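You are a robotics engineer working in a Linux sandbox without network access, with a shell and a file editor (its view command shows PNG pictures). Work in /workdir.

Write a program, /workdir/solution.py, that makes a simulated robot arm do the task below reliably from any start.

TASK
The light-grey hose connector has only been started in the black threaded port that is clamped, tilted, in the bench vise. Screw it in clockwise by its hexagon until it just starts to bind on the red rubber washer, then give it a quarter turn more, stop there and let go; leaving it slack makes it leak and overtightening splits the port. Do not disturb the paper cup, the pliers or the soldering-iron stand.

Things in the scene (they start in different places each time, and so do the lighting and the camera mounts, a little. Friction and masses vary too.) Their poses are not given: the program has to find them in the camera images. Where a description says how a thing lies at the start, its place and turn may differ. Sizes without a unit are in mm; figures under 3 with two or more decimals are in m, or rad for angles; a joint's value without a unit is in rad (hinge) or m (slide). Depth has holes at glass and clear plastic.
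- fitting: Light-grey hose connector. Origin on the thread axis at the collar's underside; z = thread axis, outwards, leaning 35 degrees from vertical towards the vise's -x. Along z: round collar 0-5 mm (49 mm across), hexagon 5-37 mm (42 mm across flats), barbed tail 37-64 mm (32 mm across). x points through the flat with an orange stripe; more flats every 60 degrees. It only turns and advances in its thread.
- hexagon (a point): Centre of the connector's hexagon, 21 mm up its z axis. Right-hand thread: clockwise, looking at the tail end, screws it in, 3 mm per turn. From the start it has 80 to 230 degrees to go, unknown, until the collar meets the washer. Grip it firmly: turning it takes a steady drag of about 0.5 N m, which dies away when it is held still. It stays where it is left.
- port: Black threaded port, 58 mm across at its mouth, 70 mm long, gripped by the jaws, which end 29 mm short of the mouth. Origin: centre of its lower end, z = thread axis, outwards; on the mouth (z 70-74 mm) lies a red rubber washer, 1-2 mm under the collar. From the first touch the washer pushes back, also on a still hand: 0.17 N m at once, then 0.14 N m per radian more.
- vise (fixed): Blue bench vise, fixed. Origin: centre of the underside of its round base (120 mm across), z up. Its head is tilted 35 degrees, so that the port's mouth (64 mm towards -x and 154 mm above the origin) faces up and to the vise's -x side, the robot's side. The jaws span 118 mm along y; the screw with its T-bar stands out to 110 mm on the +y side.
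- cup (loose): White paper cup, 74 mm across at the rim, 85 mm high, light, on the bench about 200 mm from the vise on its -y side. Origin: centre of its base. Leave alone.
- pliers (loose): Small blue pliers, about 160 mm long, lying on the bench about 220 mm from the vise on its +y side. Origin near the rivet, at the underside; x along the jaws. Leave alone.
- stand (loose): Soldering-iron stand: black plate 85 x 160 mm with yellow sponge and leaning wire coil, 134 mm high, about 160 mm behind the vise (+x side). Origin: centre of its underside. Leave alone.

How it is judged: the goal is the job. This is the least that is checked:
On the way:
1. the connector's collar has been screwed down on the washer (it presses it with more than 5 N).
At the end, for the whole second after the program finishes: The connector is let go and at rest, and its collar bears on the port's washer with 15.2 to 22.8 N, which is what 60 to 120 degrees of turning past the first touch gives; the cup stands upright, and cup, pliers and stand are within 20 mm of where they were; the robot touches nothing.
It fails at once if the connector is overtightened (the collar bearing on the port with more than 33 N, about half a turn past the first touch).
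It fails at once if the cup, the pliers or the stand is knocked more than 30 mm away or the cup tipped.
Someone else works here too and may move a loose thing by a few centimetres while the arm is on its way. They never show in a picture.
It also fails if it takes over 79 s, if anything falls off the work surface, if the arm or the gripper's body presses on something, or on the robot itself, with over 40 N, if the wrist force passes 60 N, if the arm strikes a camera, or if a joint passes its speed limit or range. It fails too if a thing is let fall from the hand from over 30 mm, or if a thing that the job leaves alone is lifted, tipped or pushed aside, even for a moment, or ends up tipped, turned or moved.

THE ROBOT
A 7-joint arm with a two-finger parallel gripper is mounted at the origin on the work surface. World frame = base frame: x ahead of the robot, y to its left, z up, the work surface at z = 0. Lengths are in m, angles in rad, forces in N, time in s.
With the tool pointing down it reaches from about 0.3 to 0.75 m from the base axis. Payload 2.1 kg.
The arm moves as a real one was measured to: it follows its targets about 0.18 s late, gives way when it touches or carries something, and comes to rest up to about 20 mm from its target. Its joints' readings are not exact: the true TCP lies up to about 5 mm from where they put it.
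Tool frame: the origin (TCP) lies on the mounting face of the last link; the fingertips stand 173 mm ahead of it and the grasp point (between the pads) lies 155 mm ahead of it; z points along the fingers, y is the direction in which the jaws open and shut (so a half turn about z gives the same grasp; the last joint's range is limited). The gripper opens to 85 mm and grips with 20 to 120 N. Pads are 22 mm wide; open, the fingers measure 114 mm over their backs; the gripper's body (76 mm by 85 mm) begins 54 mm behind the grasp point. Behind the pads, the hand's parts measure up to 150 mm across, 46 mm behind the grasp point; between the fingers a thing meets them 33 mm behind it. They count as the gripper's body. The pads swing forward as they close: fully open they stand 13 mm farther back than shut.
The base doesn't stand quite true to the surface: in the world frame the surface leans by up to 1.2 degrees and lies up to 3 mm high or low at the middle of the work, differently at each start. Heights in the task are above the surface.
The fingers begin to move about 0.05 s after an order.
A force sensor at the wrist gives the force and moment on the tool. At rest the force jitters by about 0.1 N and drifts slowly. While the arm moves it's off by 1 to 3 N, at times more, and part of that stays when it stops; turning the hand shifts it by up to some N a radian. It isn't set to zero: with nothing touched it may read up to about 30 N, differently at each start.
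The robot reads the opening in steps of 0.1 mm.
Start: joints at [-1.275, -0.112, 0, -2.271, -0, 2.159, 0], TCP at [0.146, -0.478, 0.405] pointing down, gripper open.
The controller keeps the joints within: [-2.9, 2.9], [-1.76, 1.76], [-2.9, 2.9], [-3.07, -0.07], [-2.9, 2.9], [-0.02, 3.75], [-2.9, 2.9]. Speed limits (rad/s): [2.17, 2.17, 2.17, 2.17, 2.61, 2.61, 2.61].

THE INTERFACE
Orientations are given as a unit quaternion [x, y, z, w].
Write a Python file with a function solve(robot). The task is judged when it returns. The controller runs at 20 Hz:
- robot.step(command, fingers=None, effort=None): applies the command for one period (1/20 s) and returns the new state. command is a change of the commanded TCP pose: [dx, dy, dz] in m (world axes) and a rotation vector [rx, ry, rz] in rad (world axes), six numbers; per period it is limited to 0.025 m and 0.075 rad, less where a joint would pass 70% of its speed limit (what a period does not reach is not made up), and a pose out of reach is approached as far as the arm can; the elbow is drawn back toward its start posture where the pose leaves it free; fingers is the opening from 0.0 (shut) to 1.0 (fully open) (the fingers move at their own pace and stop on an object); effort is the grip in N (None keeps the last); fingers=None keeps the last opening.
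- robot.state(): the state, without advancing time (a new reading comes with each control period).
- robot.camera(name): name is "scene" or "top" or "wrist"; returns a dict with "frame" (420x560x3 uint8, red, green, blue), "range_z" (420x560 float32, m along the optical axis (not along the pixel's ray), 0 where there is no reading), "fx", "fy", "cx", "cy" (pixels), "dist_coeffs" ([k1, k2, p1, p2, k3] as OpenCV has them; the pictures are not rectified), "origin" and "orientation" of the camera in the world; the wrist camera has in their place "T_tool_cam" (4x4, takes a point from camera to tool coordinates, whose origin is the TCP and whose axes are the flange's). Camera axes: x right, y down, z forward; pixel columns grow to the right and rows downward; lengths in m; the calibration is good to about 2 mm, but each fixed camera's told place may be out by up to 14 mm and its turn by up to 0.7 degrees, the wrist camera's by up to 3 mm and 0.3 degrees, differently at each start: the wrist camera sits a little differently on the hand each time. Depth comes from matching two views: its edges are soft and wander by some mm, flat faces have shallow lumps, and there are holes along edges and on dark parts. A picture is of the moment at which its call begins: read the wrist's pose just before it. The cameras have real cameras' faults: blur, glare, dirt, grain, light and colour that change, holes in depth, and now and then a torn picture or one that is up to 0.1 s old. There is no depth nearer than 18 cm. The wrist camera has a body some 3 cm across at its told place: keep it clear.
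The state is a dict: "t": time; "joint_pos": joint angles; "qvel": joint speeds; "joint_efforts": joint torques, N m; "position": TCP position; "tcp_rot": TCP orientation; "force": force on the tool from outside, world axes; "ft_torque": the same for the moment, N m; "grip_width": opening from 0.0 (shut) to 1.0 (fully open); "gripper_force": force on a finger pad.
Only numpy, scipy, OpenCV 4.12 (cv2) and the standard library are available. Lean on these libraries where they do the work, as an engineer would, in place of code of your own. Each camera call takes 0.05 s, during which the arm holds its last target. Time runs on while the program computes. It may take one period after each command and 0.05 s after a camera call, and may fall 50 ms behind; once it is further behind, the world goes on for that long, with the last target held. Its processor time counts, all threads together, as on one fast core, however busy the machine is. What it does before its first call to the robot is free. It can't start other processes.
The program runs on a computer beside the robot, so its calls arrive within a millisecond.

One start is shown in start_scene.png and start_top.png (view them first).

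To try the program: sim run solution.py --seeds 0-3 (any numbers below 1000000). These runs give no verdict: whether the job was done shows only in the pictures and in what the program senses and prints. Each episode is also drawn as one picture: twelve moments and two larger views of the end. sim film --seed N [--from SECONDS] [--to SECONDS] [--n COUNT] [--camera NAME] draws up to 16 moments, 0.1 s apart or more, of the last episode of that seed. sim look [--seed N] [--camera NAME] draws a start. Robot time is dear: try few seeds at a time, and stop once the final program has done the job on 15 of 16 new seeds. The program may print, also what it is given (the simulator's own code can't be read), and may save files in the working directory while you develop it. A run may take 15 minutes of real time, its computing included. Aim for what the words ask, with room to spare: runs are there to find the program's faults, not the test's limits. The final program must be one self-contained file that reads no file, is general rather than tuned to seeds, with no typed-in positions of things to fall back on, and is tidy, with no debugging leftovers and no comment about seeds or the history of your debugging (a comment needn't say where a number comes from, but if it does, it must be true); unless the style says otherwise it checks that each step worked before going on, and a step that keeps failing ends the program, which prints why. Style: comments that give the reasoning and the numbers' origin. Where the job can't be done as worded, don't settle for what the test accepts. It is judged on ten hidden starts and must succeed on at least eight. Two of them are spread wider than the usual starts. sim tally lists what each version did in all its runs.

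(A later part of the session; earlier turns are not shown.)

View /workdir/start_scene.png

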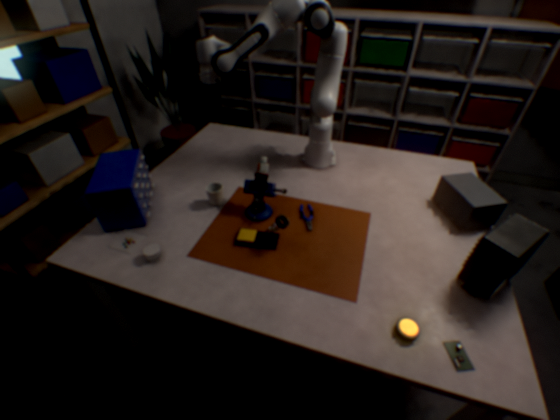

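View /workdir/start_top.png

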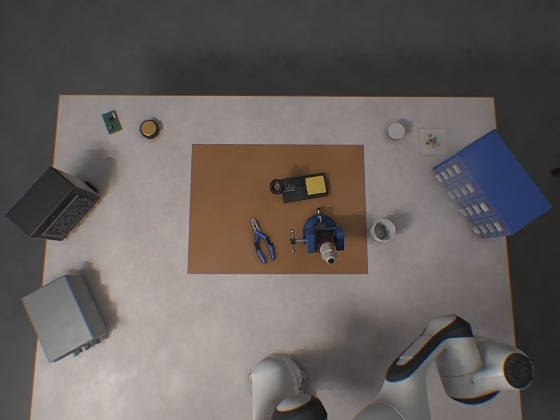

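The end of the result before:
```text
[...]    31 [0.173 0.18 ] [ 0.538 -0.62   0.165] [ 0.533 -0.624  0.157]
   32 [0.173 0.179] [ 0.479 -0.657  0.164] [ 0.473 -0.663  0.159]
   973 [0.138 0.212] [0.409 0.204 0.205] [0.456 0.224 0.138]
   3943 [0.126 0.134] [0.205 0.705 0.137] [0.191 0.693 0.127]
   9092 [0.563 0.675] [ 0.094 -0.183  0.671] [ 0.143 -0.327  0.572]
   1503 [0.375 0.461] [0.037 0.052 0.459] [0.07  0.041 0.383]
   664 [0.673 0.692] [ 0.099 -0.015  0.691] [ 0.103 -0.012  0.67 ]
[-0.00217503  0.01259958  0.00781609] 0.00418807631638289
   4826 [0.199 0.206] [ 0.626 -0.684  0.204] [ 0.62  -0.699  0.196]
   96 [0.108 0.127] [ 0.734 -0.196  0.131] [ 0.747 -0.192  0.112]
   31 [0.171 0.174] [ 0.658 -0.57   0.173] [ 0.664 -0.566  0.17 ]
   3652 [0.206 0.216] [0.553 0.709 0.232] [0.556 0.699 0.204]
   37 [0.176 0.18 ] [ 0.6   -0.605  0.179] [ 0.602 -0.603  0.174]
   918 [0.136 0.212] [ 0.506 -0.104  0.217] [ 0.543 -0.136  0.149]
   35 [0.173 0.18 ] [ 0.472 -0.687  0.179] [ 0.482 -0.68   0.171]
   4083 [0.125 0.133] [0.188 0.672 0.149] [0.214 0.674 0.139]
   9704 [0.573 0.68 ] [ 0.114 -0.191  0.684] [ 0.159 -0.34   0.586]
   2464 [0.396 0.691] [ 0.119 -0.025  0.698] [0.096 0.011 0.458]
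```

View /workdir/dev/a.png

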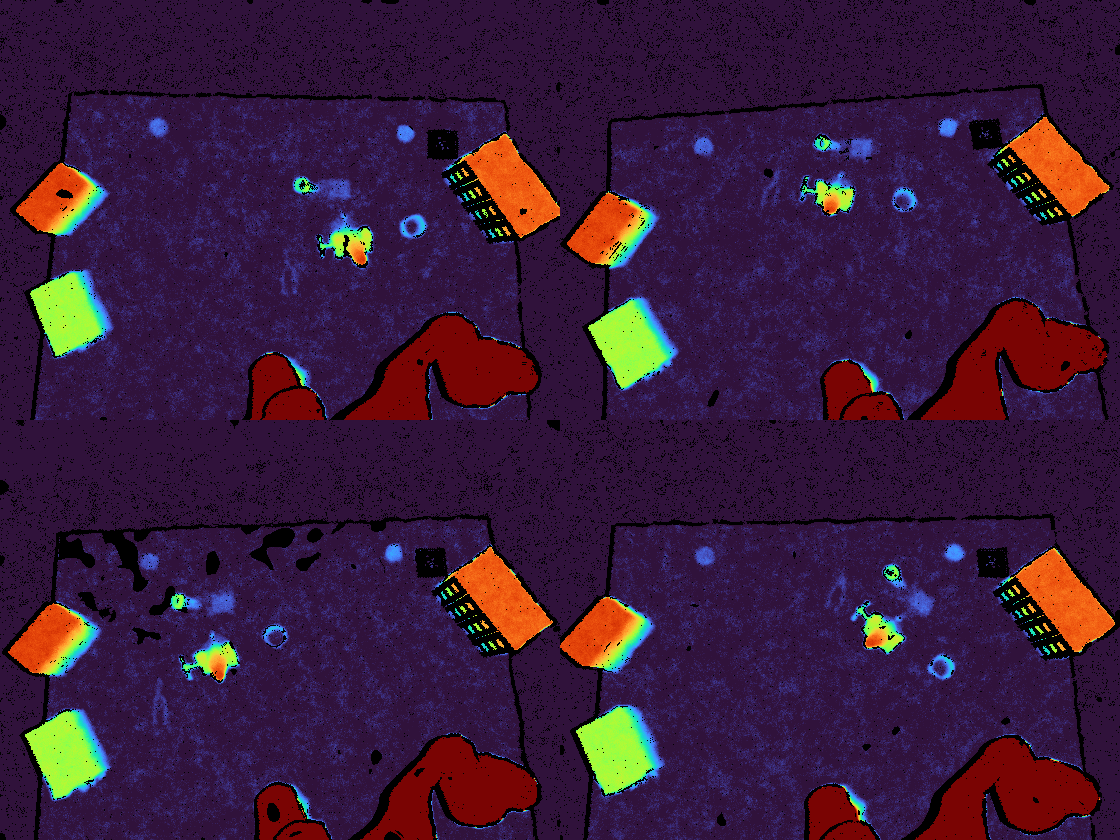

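```bash
cd /workdir; cat > dev/kin.py <<'E'
import numpy as np
from scipy.spatial.transform import Rotation as R
DH=[(0,.333,0),(0,0,-np.pi/2),(0,.316,np.pi/2),(.0825,0,np.pi/2),(-.0825,.384,-np.pi/2),(0,0,np.pi/2),(.088,.107,np.pi/2)]
def fk(q):
    T=np.eye(4);Ts=[]
    for (a,d,al),t in zip(DH,q):
        ca,sa,c,s=np.cos(al),np.sin(al),np.cos(t),np.sin(t)
        T=T@np.array([[c,-s,0,a],[s*ca,c*ca,-sa,-d*sa],[s*sa,c*sa,ca,d*ca],[0,0,0,1]]);Ts.append(T)
    return Ts
q0=np.array([-1.275,-.112,0,-2.271,0,2.159,0])
def ik(p,Rm,q):
    q=q.copy()
    for i in range(400):
        Ts=fk(q);T=Ts[-1]
        e=np.r_[p-T[:3,3],R.from_matrix(Rm@T[:3,:3].T).as_rotvec()];e*=min(1,.05/(np.linalg.norm(e)+1e-9))
        J=np.array([np.r_[np.cross(t[:3,2],T[:3,3]-t[:3,3]),t[:3,2]] for t in Ts]).T
        Jp=np.linalg.pinv(J);q+=Jp@e+(np.eye(7)-Jp@J)@(q0-q)*np.array([0,0,1,0,0,0,0]).dot(1)[2]*0.0
    return q
if __name__=='__main__':
  print(fk(q0)[-1].round(3))
  for tip,yaw in [((.381,-.24),-15),((.557,.026),-10),((.409,.204),15),((.506,-.104),-40),((.36,0),0),((.33,0),30)]:
    y=np.radians(yaw);a=np.array([-np.sin(.611)*np.cos(y),-np.sin(.611)*np.sin(y),np.cos(.611)])
    z=-a;yy=np.array([np.sin(y),-np.cos(y),0]);Rm=np.c_[np.cross(yy,z),yy,z]
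    for d in(.23,.13):
        q=ik(np.r_[tip,.21]+a*d,Rm,q0);print(tip,d,q.round(2),fk(q)[5][:3,3].round(2))
E
python3 dev/kin.py
```

```text
[[ 0.292 -0.957 -0.     0.146]
 [-0.957 -0.292  0.    -0.478]
 [-0.     0.    -1.     0.405]
 [ 0.     0.     0.     1.   ]]
(0.381, -0.24) 0.23 [-0.59 -0.75 -0.03 -2.98  0.51  2.76 -0.79] [ 0.16 -0.12  0.45]
(0.381, -0.24) 0.13 [-0.1  -0.29 -0.33 -2.81  1.13  3.13 -1.31] [ 0.25 -0.12  0.39]
(0.557, 0.026) 0.23 [-0.57 -0.44  0.74 -2.71  0.37  2.94  0.05] [0.29 0.07 0.44]
(0.557, 0.026) 0.13 [-1.6  -0.17  1.65 -2.59 -0.17  3.2   0.45] [0.35 0.02 0.36]
(0.409, 0.204) 0.23 [ 0.01 -0.86  0.71 -2.96  0.78  2.74 -0.23] [0.15 0.16 0.44]
(0.409, 0.204) 0.13 [-0.08 -0.28  0.77 -2.88  0.63  3.25 -0.19] [0.21 0.17 0.35]
(0.506, -0.104) 0.23 [-0.84 -0.62  0.84 -2.76  0.2   2.8   0.54] [0.28 0.02 0.44]
(0.506, -0.104) 0.13 [-1.45 -0.36  1.32 -2.68 -0.15  3.1   0.8 ] [ 0.32 -0.03  0.37]
(0.36, 0) 0.23 [-0.18 -1.42  0.36 -3.24  0.55  2.41 -0.32] [0.1  0.03 0.44]
(0.36, 0) 0.13 [ 0.05 -0.61  0.19 -3.18  0.66  3.19 -0.43] [0.16 0.04 0.36]
(0.33, 0) 0.23 [-0.37 -1.33 -0.02 -3.17  0.55  2.17 -1.15] [ 0.1  -0.04  0.47]
(0.33, 0) 0.13 [ 0.05 -0.81 -0.08 -3.19  0.83  2.81 -1.28] [ 0.15 -0.01  0.39]
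```

```bash
cd /workdir; cat > dev/p1.py <<'E'
import numpy as np, pickle, time, cv2
from scipy.spatial.transform import Rotation as R
from scipy import ndimage as ni
def coarse(c):
    z=c['range_z']; v,u=np.mgrid[:420,:560]
    P=np.stack([(u-c['cx'])/c['fx']*z,(v-c['cy'])/c['fy']*z,z],-1)@R.from_quat(c['orientation']).as_matrix().T+c['origin']
    m=(z>0)&(abs(P[...,2])<.05)&(abs(P[...,1])<.6)&(P[...,0]>.2)&(P[...,0]<.85)
    Q=P[m][::10];k=np.ones(len(Q),bool)
    for i in range(4):
        A=np.c_[Q[:,:2],np.ones(len(Q))];w=np.linalg.lstsq(A[k],Q[k,2],rcond=None)[0];r=Q[:,2]-A@w;k=abs(r)<2.5*r[k].std()
    H=P[...,2]-P[...,:2]@w[:2]-w[2];H[z==0]=0
    L,n=ni.label(H>.09)
    for i in range(1,n+1):
        m=L==i
        if 500<m.sum()<1500 and abs(np.percentile(H[m],98)-.21)<.02:
            h=H[m];t=P[m][h>.195].mean(0);b=P[m][(h<.195)&(np.linalg.norm(P[m][:,:2]-t[:2],axis=1)<.1)].mean(0)
            return t,np.arctan2(*(b-t)[[1,0]])
def solve(robot):
    top=robot.camera('top');tip,yaw=coarse(top);print(tip,np.degrees(yaw))
    s=robot.state();cp=s['position'].copy();cr=R.from_quat(s['tcp_rot']);log=[];views=[]
    def step(p,r):
        nonlocal cp,cr,s
        s=robot.step(np.r_[p-cp,(r*cr.inv()).as_rotvec()]);cp,cr=p.copy(),r
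        log.append(dict(s,cp=cp,cr=cr.as_quat()))
    def move(p,r):
        p0,r0=cp,cr;rv=(r*r0.inv()).as_rotvec()
        n=int(max(np.linalg.norm(p-p0)/.015,np.linalg.norm(rv)/.06)*1.57)+4
        for i in range(1,n+1):
            f=.5-.5*np.cos(np.pi*i/n);step(p0+f*(p-p0),R.from_rotvec(rv*f)*r0)
        for i in range(16):step(p,r)
        print(round(s['t'],2),s['joint_pos'].round(2),((s['position']-p)*1e3).round(1),np.degrees((R.from_quat(s['tcp_rot'])*r.inv()).as_rotvec()).round(2),s['force'].round(1),R.from_quat(s['tcp_rot']).inv().apply(s['ft_torque']).round(3))
    def pose(tilt,roll,d=.225):
        a=np.array([-np.sin(tilt)*np.cos(yaw),-np.sin(tilt)*np.sin(yaw),np.cos(tilt)])
        z=-a;y=np.array([np.sin(yaw),-np.cos(yaw),0])
        return tip+a*d,R.from_matrix(np.c_[np.cross(y,z),y,z])*R.from_rotvec([0,0,np.radians(roll)])
    for t,r in[(0,0),(.611,0),(.611,90),(.611,140),(.611,0),(.611,-90),(.611,-130)]:
        move(*pose(t,r))
        for k in range(2):
            st=robot.state();views.append((st,robot.camera('wrist')))
    pickle.dump(dict(top=top,views=views,log=log,tip=tip,yaw=yaw),open('/workdir/dev/p1_%d.pkl'%int(abs(top['origin'][0])*1e6),'wb'))
E
sim run dev/p1.py --seeds 0-3; ls pics
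```

```text
seed 0: ran (21.75 s)
  peaks (forces smoothed over 0.04 s; joint_speed as a share of its limit): {'wrist_N': 1.2, 'joint_speed': 0.48}
  printed:
    [ 0.50995354 -0.11001523  0.20991401] -42.92534688622069
    3.75 [-0.52 -0.1   0.3  -2.18  0.05  2.11  0.49] [-5.4  0.9 -3.9] [ 0.37 -1.08  0.86] [  4.1  10.2 -17.3] [ 0.109 -0.188 -0.064]
    5.6 [-0.53 -0.42  0.44 -2.7  -0.48  2.74  1.06] [ 3.7  1.  -2.8] [0.43 1.23 0.6 ] [  4.2   9.5 -17.9] [ 0.225 -1.487 -0.171]
    8.75 [-0.7  -0.47  0.63 -2.71 -0.28  2.77  2.49] [ 4.4 -1.6 -2.5] [0.17 1.38 0.56] [  6.7   9.2 -16.5] [-1.454 -0.514 -0.044]
    10.95 [-1.   -0.64  1.01 -2.71  0.38  2.79  2.87] [ 3.1 -0.6 -2.5] [0.36 0.62 1.75] [  6.3   7.9 -15.8] [-1.243  0.652  0.075]
    15.2 [-0.48 -0.45  0.39 -2.73 -0.55  2.77  1.15] [-6.   1.4 -3.1] [ 0.54 -1.03 -0.62] [  4.3   9.5 -17.8] [ 0.163 -1.548 -0.179]
    18.35 [-0.23 -0.41  0.13 -2.71 -0.73  2.71 -0.3 ] [-6.6  1.7 -3.7] [ 1.24 -0.83 -0.51] [  3.3   7.6 -17.6] [ 1.247  0.102 -0.018]
    20.35 [-0.2  -0.41  0.1  -2.71 -0.75  2.7  -0.98] [-6.6  2.1 -4. ] [ 1.28 -0.65 -0.47] [  3.9   6.9 -16.7] [0.762 0.944 0.071]
seed 1: ran (22.85 s)
  peaks (forces smoothed over 0.04 s; joint_speed as a share of its limit): {'wrist_N': 1.2, 'joint_speed': 0.52}
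  printed:
    [0.41495465 0.20574383 0.19931317] 17.174430576505507
    4.85 [ 0.11 -0.27  0.33 -2.38  0.11  2.11  0.06] [-5.6 -3.4 -2.7] [0.4  0.42 0.77] [ 1.7 -7.6 -4.4] [-0.136 -0.111  0.136]
    6.7 [ 0.28 -0.65  0.29 -2.99  0.11  2.94  0.14] [ 5.5 -0.5 -3.1] [-1.19  0.78  0.82] [ 0.7 -7.7 -4. ] [-0.079 -1.1    0.085]
    9.85 [ 0.11 -0.69  0.59 -2.98  0.66  2.91  1.33] [ 0.9 -2.3 -7.7] [-1.09 -0.08  1.11] [ 0.8 -9.4 -3.9] [-1.055 -0.027  0.025]
    12.05 [-0.03 -0.76  0.76 -2.95  0.91  2.82  2.03] [ 0.8 -2.9 -7.2] [-1.19  0.25  1.04] [  0.3 -10.   -4.8] [-0.618  0.737 -0.118]
    16.3 [ 0.27 -0.69  0.32 -3.    0.15  2.92  0.17] [-0.5  0.3  1.4] [ 0.19  0.45 -1.39] [ 0.7 -7.9 -4.1] [-0.116 -1.128  0.085]
    19.45 [ 0.45 -0.67 -0.01 -3.   -0.43  2.92 -1.01] [-3.2 -1.2 -1.6] [ 0.8   0.15 -1.26] [-0.  -8.4 -4.6] [ 1.045 -0.214 -0.131]
    21.45 [ 0.55 -0.67 -0.16 -3.   -0.65  2.9  -1.56] [-5.9 -1.9 -4.6] [ 1.3   0.3  -0.92] [-0.6 -8.4 -5.1] [ 0.869  0.475 -0.202]
seed 2: ran (22.45 s)
  peaks (forces smoothed over 0.04 s; joint_speed as a share of its limit): {'wrist_N': 1.2, 'joint_speed': 0.52}
  printed:
    [0.5614058  0.02593427 0.21345811] -18.47161461673017
    4.45 [-0.27  0.02  0.31 -2.04  0.    2.07  0.35] [-4.8 -0.4 -4.5] [ 0.68 -0.86  0.72] [ -0.1  -3.3 -14. ] [ 0.147 -0.003 -0.022]
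    6.3 [-0.27 -0.31  0.37 -2.63 -0.46  2.86  0.83] [ 4.4  1.1 -3.5] [0.22 1.22 0.7 ] [ -0.2  -3.4 -14.4] [ 0.158 -0.948  0.063]
    9.45 [-0.47 -0.34  0.58 -2.64 -0.26  2.88  2.25] [ 5.5 -0.8 -3.2] [-0.1   1.31  0.7 ] [ -0.7  -4.  -14.6] [-0.732 -0.068 -0.067]
    11.65 [-0.65 -0.41  0.82 -2.65  0.09  2.89  2.86] [ 4.4  0.1 -3.1] [0.1  1.6  1.49] [ -1.2  -4.3 -14.2] [-0.426  0.623 -0.134]
    15.9 [-0.17 -0.33  0.25 -2.66 -0.58  2.87  0.95] [-6.9  0.1 -3.2] [ 1.13 -0.66 -0.73] [ -0.5  -3.  -14.2] [ 0.106 -0.981  0.064]
    19.05 [ 0.02 -0.32  0.06 -2.65 -0.7   2.84 -0.54] [-6.8  1.  -3.7] [ 1.33 -0.34 -0.43] [ -1.3  -2.8 -14.9] [ 1.083 -0.087 -0.016]
    21.05 [ 0.03 -0.32  0.05 -2.65 -0.7   2.83 -1.23] [-6.8  0.9 -4. ] [ 1.33 -0.18 -0.45] [ -1.2  -2.9 -14.7] [ 0.872  0.519 -0.094]
seed 3: ran (21.05 s)
  peaks (forces smoothed over 0.04 s; joint_speed as a share of its limit): {'wrist_N': 1.21, 'joint_speed': 0.51}
  printed:
    [ 0.38386613 -0.23745356  0.2029161 ] 16.206371321907916
    3.05 [-0.71 -0.29  0.15 -2.41  0.04  2.14 -0.85] [-1.2  1.8 -6.5] [-0.64 -0.34 -1.02] [ 4.2 -0.4  0. ] [-0.11   0.008  0.004]
    4.9 [-0.54 -0.51 -0.29 -2.74  0.6   2.42 -1.52] [ 2.2 -3.5 -2.4] [ 0.78  1.7  -0.33] [ 3.7 -0.2  0.4] [-0.149 -1.023 -0.055]
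    8.05 [-0.72 -0.51 -0.11 -2.74  0.74  2.4  -0.07] [-1.3 -1.2 -0.8] [-1.32  0.09  0.58] [ 4.7 -0.3  0.4] [-0.998 -0.043 -0.035]
    10.25 [-0.75 -0.51 -0.09 -2.74  0.75  2.39  0.79] [-1.8 -0.7 -1.1] [-1.28  0.19  0.6 ] [ 4.8 -0.7  0.2] [-0.603  0.694 -0.027]
    14.5 [-0.35 -0.55 -0.48 -2.75  0.47  2.48 -1.42] [ 3.9 -2.6 -2.5] [ 0.74  1.22 -0.45] [ 4.2  0.1 -0.1] [-0.142 -1.054 -0.052]
    17.65 [-0.18 -0.62 -0.67 -2.76  0.26  2.52 -2.83] [ 2.8 -2.9 -3. ] [ 1.18  1.8  -0.99] [ 4.7 -0.3  0.2] [ 0.923 -0.215 -0.05 ]
    19.65 [ 0.23 -1.04 -1.16 -2.76 -0.64  2.45 -2.88] [-0.4  3.1 -4.4] [ 0.54  0.74 -1.47] [ 4.6 -1.   0.3] [ 0.778  0.461 -0.049]
seed 0 drawn, picture: /workdir/pics/film_8_0.png
seed 1 drawn, picture: /workdir/pics/film_8_1.png
seed 2 drawn, picture: /workdir/pics/film_8_2.png
seed 3 drawn, picture: /workdir/pics/film_8_3.png
4 run
film_8_0.png
film_8_1.png
film_8_2.png
film_8_3.png
```

```bash
cd /workdir; cat > dev/v2.py <<'E'
import pickle,glob,cv2,numpy as np
from scipy.spatial.transform import Rotation as R
rows=[]
for f in sorted(glob.glob('dev/p1_*.pkl')):
    d=pickle.load(open(f,'rb'));r1=[];r2=[]
    for st,c in [d['views'][i] for i in (0,2,4,6,10)]:
        s=np.s_[140:280,208:348];z=c['range_z']
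        h=cv2.applyColorMap(np.clip((z-.19)/0.16*255,0,255).astype('u1'),cv2.COLORMAP_TURBO); h[z==0]=0
        r1.append(cv2.resize(c['frame'][...,::-1][s],None,fx=2.6,fy=2.6,interpolation=cv2.INTER_CUBIC));r2.append(cv2.resize(h[s],None,fx=2.6,fy=2.6,interpolation=0))
    rows.append(np.vstack([np.hstack(r1),np.hstack(r2)]))
cv2.imwrite('dev/a.png',np.vstack(rows[:2]));cv2.imwrite('dev/b.png',np.vstack(rows[2:]))
E
python3 dev/v2.py
```

View /workdir/dev/a.png

View /workdir/dev/b.png

View /workdir/pics/film_8_1.png

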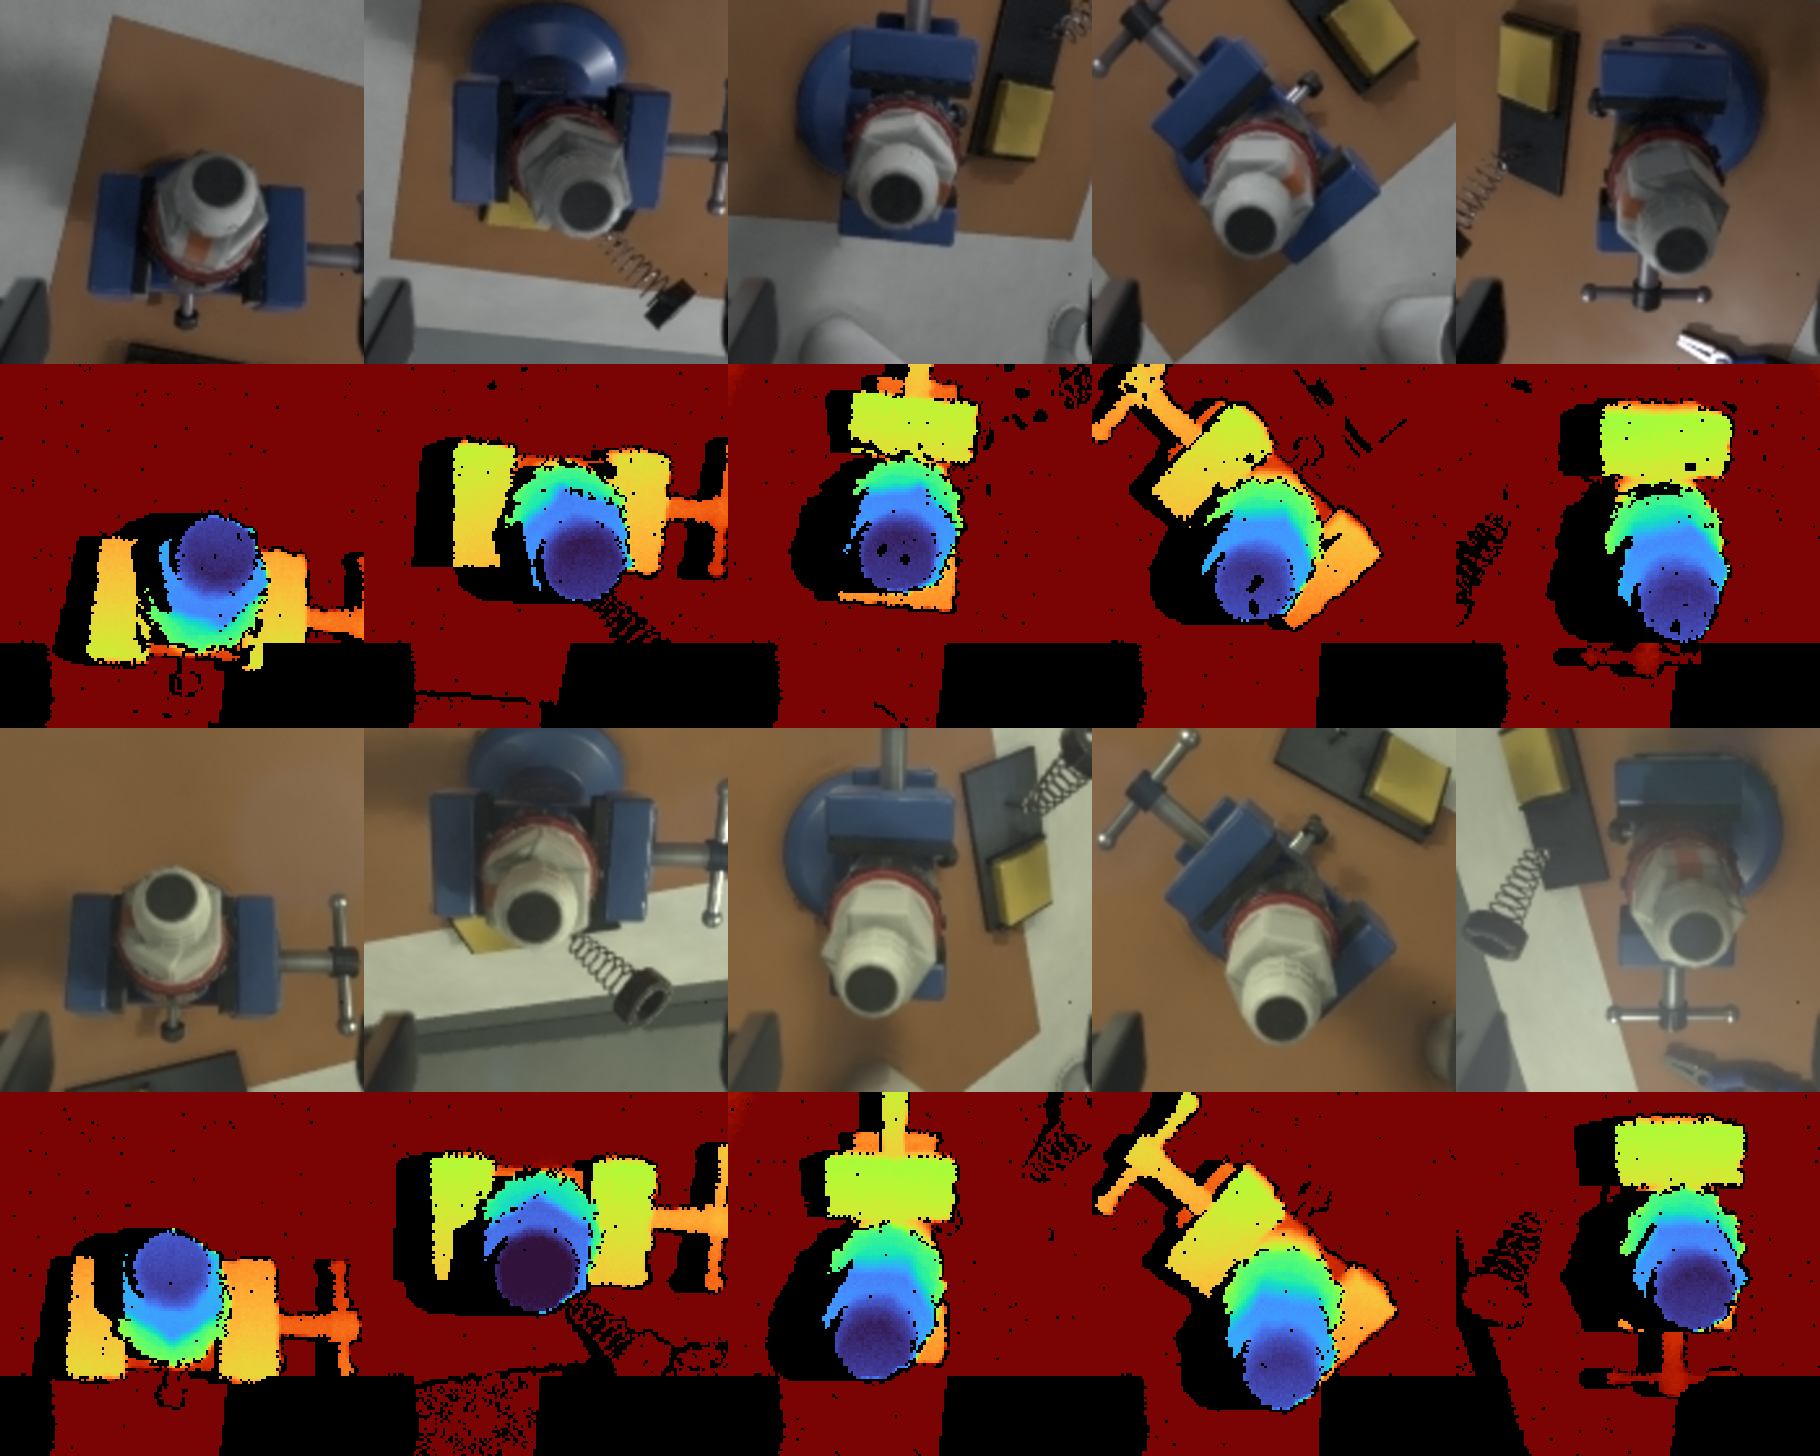

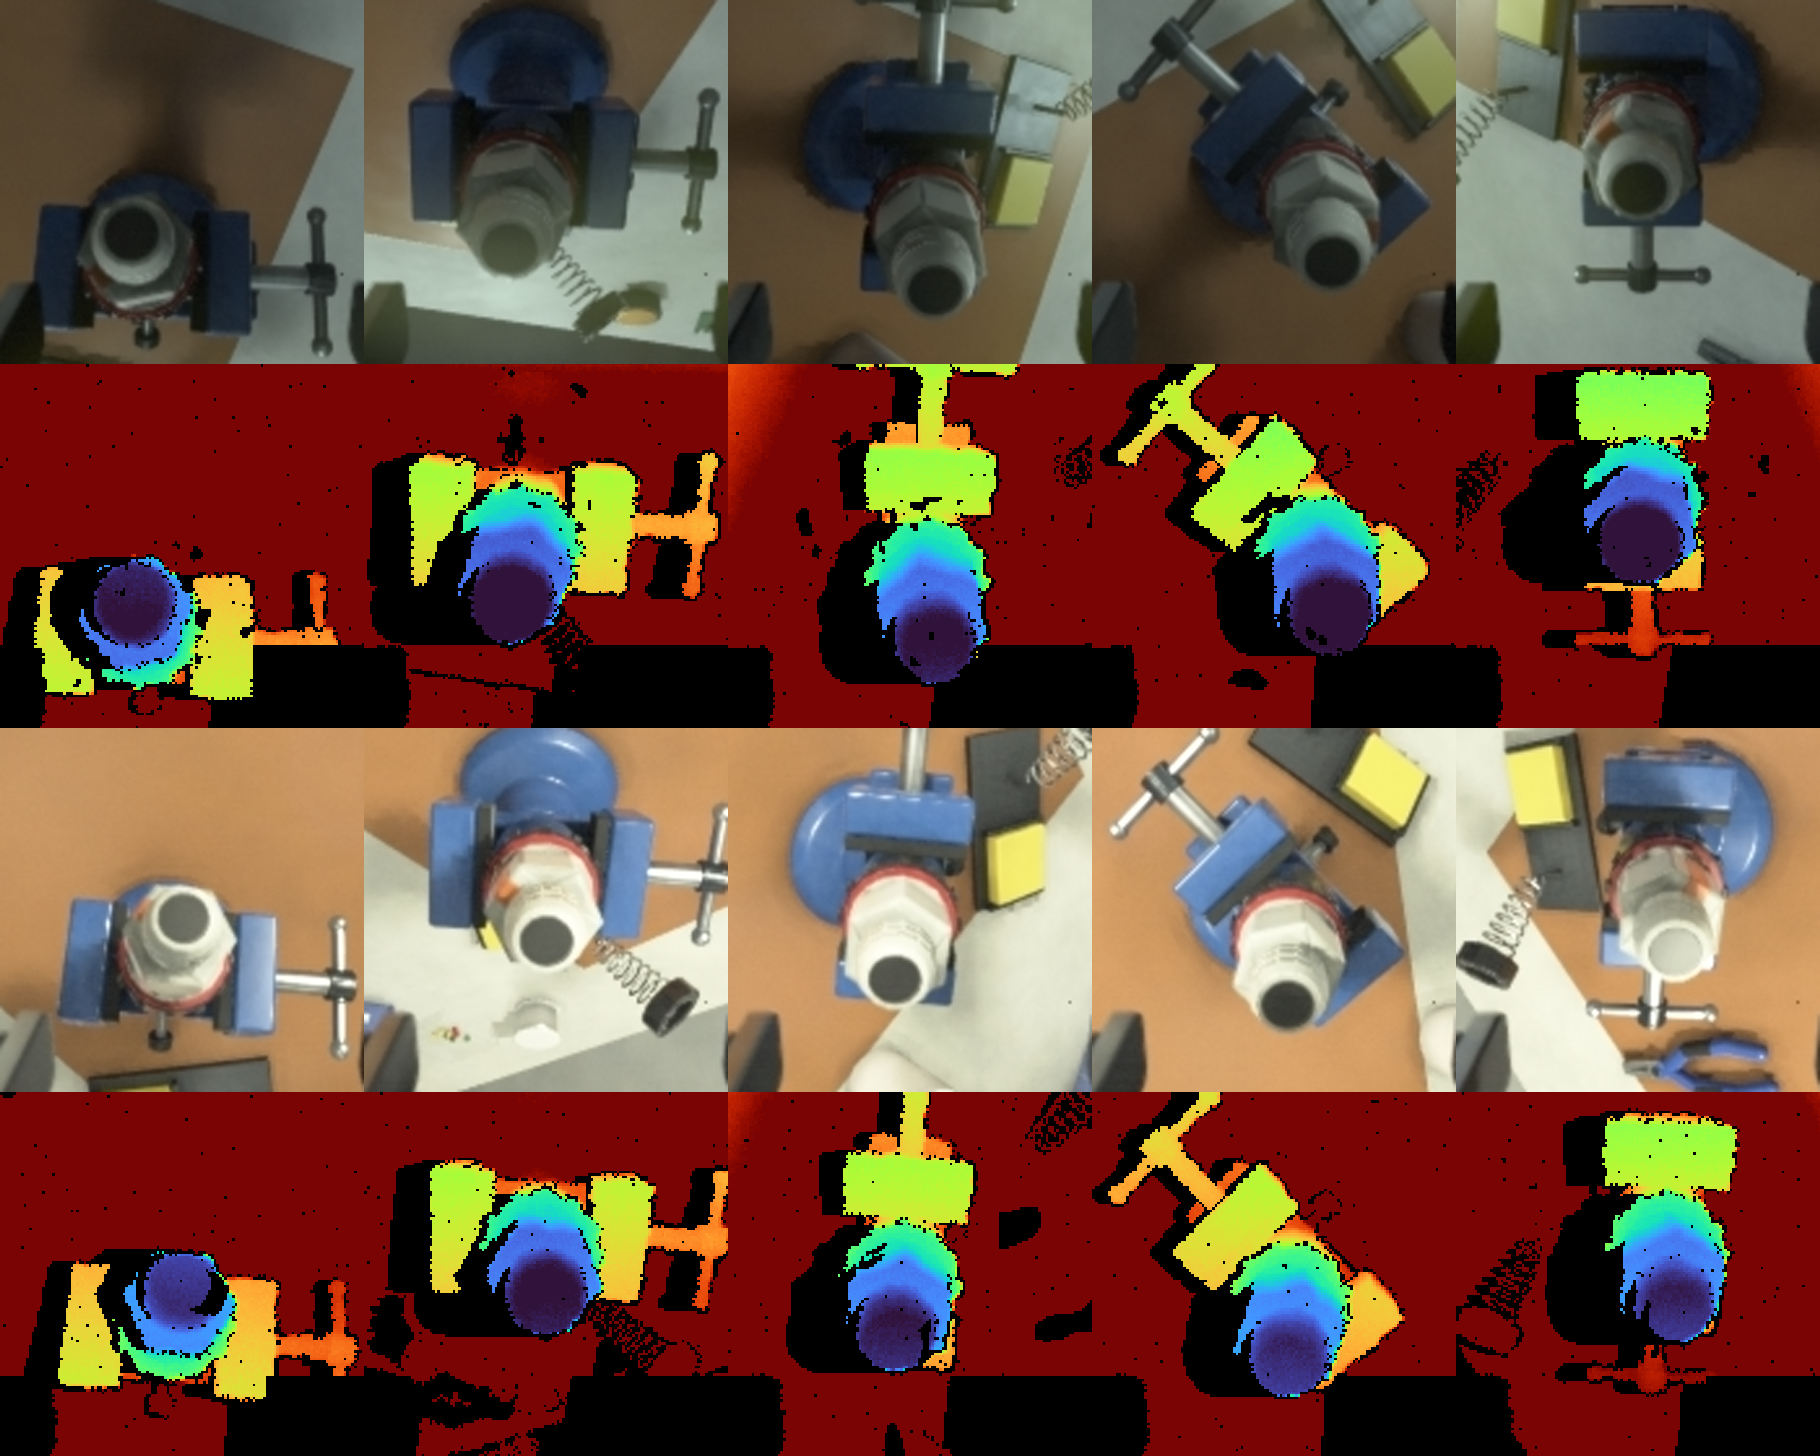

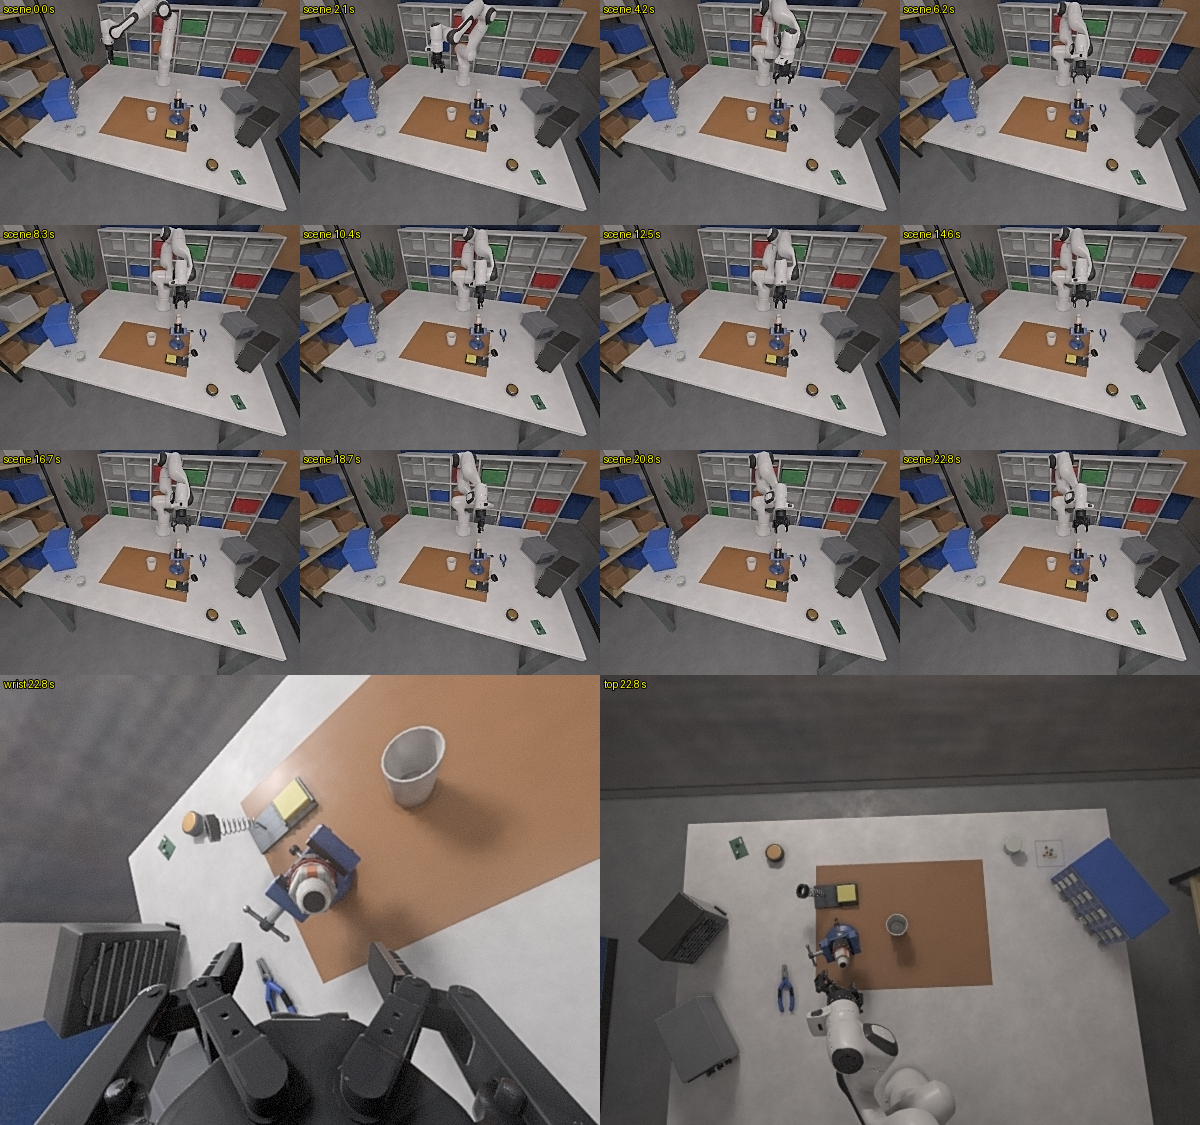

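```bash
cd /workdir; cat > dev/fit.py <<'E'
import pickle,glob,cv2,numpy as np,time
from scipy.spatial.transform import Rotation as R
from scipy.optimize import least_squares
def cloud(st,c):
    z=c['range_z']; v,u=np.nonzero(z>0);z=z[v,u]
    P=np.stack([(u-c['cx'])/c['fx']*z,(v-c['cy'])/c['fy']*z,z],-1);T=c['T_tool_cam']
    return R.from_quat(st['tcp_rot']).apply(P@T[:3,:3].T+T[:3,3])+st['position'],c['frame'][v,u]
def ext(d,z,a,b):
    e=np.maximum(a-z,z-b);return np.minimum(np.maximum(d,e),0)+np.hypot(np.maximum(d,0),np.maximum(e,0))
def sdf(L,ph,g=0):
    r=np.hypot(L[:,0],L[:,1]);z=L[:,2];t=(np.arctan2(L[:,1],L[:,0])-ph+np.pi/6)%(np.pi/3)-np.pi/6
    return np.min([ext(r-16-g,z,30,64),ext(r*np.cos(t)-21-g,z,0,37),ext(r-24.5-g,z,-5,5),ext(r-29-g,z,-40,-1.5),np.where(r>31,z+34.5,99)],0)
def frame(tilt,yaw): return R.from_euler('ZY',[yaw,-tilt])
def fit(P,o,tilt,yaw):
    ph=0
    for it in range(3):
        L=frame(tilt,yaw).inv().apply(P-o)*1e3;r=np.hypot(L[:,0],L[:,1])
        m=((r<40)&(L[:,2]>-15)&(L[:,2]<90))|((abs(L[:,0])<20)&(abs(L[:,1])>38)&(abs(L[:,1])<53)&(abs(L[:,2]+34.5)<10)&(it>0))
        Q=P[m]
        if it>0:
            L=L[m];phs=np.radians(np.arange(0,60,5));ph=phs[np.argmin([np.log1p(sdf(L,p)**2).sum() for p in phs])]
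        f=lambda x:sdf(frame(x[3],x[4]).inv().apply(Q-x[:3])*1e3,x[5],x[6])
        if it==0:
            s=least_squares(lambda x:f(np.r_[x,tilt,yaw,0,0]),o,loss='soft_l1');o=s.x
        else:
            s=least_squares(f,np.r_[o,tilt,yaw,ph,0],loss='cauchy',x_scale=[.001]*3+[.02,.02,.05,1]);o,(tilt,yaw,ph,g)=s.x[:3],s.x[3:]
    return o,tilt,yaw,ph,g,np.median(abs(s.fun)),len(Q)
if __name__=='__main__':
  rows=[]
  for f in sorted(glob.glob('dev/p1_*.pkl')):
    d=pickle.load(open(f,'rb'));print(f)
    C=[cloud(*v) for v in d['views']]
    o0=d['tip']-frame(.611,d['yaw']).apply([0,0,.064])
    for P in [c[0] for c in C]+[np.vstack([c[0] for c in C])]:
        P=P[np.linalg.norm(P-o0,axis=1)<.12];t=time.time()
        o,ti,y,ph,g,e,n=fit(P,o0,.611,d['yaw']);print(((o+frame(ti,y).apply([0,0,.03]))*1e3).round(1),np.degrees([ti,y,(ph+y*np.cos(ti))%(np.pi/3)]).round(1),round(g,2),round(e,2),n,round(time.time()-t,2))
    L=frame(ti,y).inv().apply(P-o)*1e3
    ims=[]
    for (a,b,m) in[(np.hypot(L[:,0],L[:,1])*np.sign(L[:,1]),-L[:,2]+10,abs(L[:,0])<30),(L[:,0],L[:,1],(L[:,2]>10)&(L[:,2]<38)),(L[:,0],L[:,1],abs(L[:,2]+34.5)<5)]:
        h=np.histogram2d(b[m],a[m],bins=280,range=[[-70,70]]*2)[0];ims.append(cv2.resize(np.clip(np.log1p(h)*90,0,255).astype('u1'),None,fx=1.7,fy=1.7))
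    rows.append(np.hstack(ims))
  cv2.imwrite('dev/a.png',np.vstack(rows))
E
python3 dev/fit.py
```

View /workdir/dev/a.png

```text
dev/p1_324340.pkl
[ 385.1 -230.3  174.9] [36.9 10.5 54.1] -0.6 0.6 2137 0.08
[ 385.2 -230.3  175. ] [36.9 10.5 56. ] -0.77 0.63 2107 0.06
[ 384.1 -229.8  173.8] [35.6 10.8 54.7] -0.88 0.6 2231 0.1
[ 384.3 -229.4  174.1] [35.8 10.6 55.6] -0.32 0.57 2181 0.07
[ 385.6 -230.5  175.2] [35.3 10.5 51.8] -0.59 0.56 1946 0.06
[ 385.3 -230.1  175.1] [35.6 10.5 54.6] -1.05 0.59 1956 0.06
[ 385.4 -231.4  174.7] [36.2 10.9 55. ] -0.66 0.56 2214 0.06
[ 385.4 -231.3  174.7] [36.5 11.1 55.2] -0.77 0.57 2237 0.06
[ 383.9 -229.9  173.4] [35.6 10.5 55.1] -1.03 0.58 2226 0.08
[ 384.1 -229.8  173.6] [35.7 10.6 55.6] -0.84 0.6 2259 0.07
[ 383.7 -230.7  173.2] [36.4 11.4 54. ] -0.3 0.57 2192 0.06
[ 383.8 -230.7  173.2] [36.2 11.1 55.3] -0.31 0.57 2219 0.06
[ 384.9 -231.4  172.9] [37.  11.4 54.5] -0.66 0.63 2270 0.07
[ 384.7 -231.1  172.7] [36.9 11.3 54.3] -0.34 0.61 2181 0.08
[ 384.7 -230.6  174.1] [36.2 11.  54.4] -0.54 0.68 30308 0.98
dev/p1_336839.pkl
[538.   21.4 195.7] [53.1 -2.7 24.5] -3.15 1.34 1200 0.15
[538.3  22.3 196. ] [54.  -5.8 14.9] -3.74 1.28 1199 0.19
[555.8  22.1 182.1] [ 34.5 -17.   15.8] -1.05 0.56 2260 0.06
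[555.7  22.1 182. ] [ 34.4 -16.9  16.2] -1.17 0.53 2266 0.09
[540.9  21.4 204. ] [35.2  4.5 17.3] -6.92 1.28 1409 0.23
[540.5  22.9 204.1] [39.5 -0.2 32.4] -7.93 1.15 1372 0.18
[552.7  18.7 181.4] [ 35.5 -16.8  15.5] -0.46 0.51 2483 0.08
[552.8  18.7 181.5] [ 35.6 -16.7  14.9] -0.49 0.53 2482 0.05
[556.   22.  182.2] [ 34.2 -17.1  15.7] -0.71 0.56 2249 0.06
[555.5  22.1 181.9] [ 34.4 -17.   15.6] -1.35 0.56 2239 0.07
[553.2  22.9 180. ] [ 35.  -17.9  13.4] -0.7 0.59 2075 0.06
[553.3  23.2 179.9] [ 35.3 -17.8  13.2] -0.38 0.56 2083 0.05
[537.9  26.3 201.4] [ 42.  -33.   41.2] -8.14 1.2 1272 0.17
[536.3  32.2 195.4] [ 47.7 -32.3  45.8] -1.88 1.29 1292 0.13
[539.6  25.3 203.5] [ 36.  -16.6  14.3] -7.78 1.76 18625 2.2
dev/p1_348549.pkl
[432.3 186.6 186.3] [34.3 15.6 26.2] -1.21 0.6 1944 0.1
[432.3 186.5 186.2] [34.3 15.7 26.4] -1.22 0.58 1907 0.06
[430.2 188.4 186.5] [33.9 16.  26.1] -0.88 0.52 2525 0.08
[430.5 188.4 186.6] [33.6 16.  25.8] -0.64 0.55 2532 0.07
[428.9 187.5 185.4] [33.6 17.1 26.4] -0.46 0.56 2387 0.09
[428.8 187.6 185.4] [33.7 17.1 26.8] -0.57 0.55 2349 0.06
[403.9 142.7 168.1] [-122.  -110.9    1.7] -8.6 1.35 1507 0.13
[393.  170.5 230. ] [46.5 32.1 52.4] -13.89 1.45 1440 0.14
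[430.3 188.2 186.4] [33.9 16.1 26.8] -0.89 0.53 2399 0.07
[430.4 188.3 186.5] [33.8 15.9 26.7] -0.91 0.55 2380 0.06
[  80.  -261.8  -31. ] [35.  17.2 14.1] 0.0 nan 0 0.01
[222.8 147.7 148.2] [35.  17.2 14.1] 0.0 nan 0 0.01
[429.1 189.8 185.6] [34.4 16.2 25.3] -0.96 0.57 2084 0.07
[429.2 189.7 185.5] [34.6 16.  24.6] -0.91 0.59 2037 0.09
[415.  184.6 208.3] [33.7 17.4 28.5] -7.44 1.48 19538 2.65
dev/p1_351625.pkl
[ 508.5 -115.1  184.7] [ 34.9 -47.7  20.3] -0.68 0.56 1910 0.1
[ 508.3 -115.9  185. ] [ 34.9 -47.5  19.9] -1.19 0.6 1899 0.08
[ 507.8 -112.7  185.4] [ 33.8 -47.   18.2] -1.13 0.57 2383 0.06
[ 508.1 -112.7  185.6] [ 33.9 -47.3  19.9] -0.98 0.56 2219 0.08
[ 506.4 -115.4  185.9] [ 34.1 -44.9  18.3] -0.63 0.51 2088 0.05
[ 506.4 -115.3  185.8] [ 34.2 -45.1  16.6] -0.69 0.51 2175 0.05
[ 505.1 -114.9  186.1] [ 34.5 -45.8  21.3] -0.7 0.56 2360 0.06
[ 504.9 -114.9  186. ] [ 34.8 -45.8  19.7] -0.52 0.52 2368 0.05
[ 507.7 -112.6  185.3] [ 33.9 -47.2  18.7] -1.17 0.6 2370 0.08
[ 508.  -112.9  185.5] [ 33.9 -47.2  19.5] -0.86 0.59 2367 0.1
[ 506.1 -111.4  183. ] [ 35.  -48.4  20. ] -0.48 0.53 2152 0.05
[ 506.  -111.5  183. ] [ 35.1 -48.4  20. ] -0.62 0.52 2181 0.07
[ 504.8 -112.4  182.9] [ 35.4 -47.3  20.1] -0.76 0.48 2222 0.05
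[ 504.8 -112.3  182.8] [ 35.5 -47.6  21.1] -0.6 0.51 2248 0.05
[ 506.6 -113.5  185.1] [ 34.3 -46.5  18.4] -1.41 0.8 30870 1.4
numpy/_core/fromnumeric.py:3860: RuntimeWarning: Mean of empty slice.
  return _methods._mean(a, axis=axis, dtype=dtype,
numpy/_core/_methods.py:144: RuntimeWarning: invalid value encountered in scalar divide
  ret = ret.dtype.type(ret / rcount)
```

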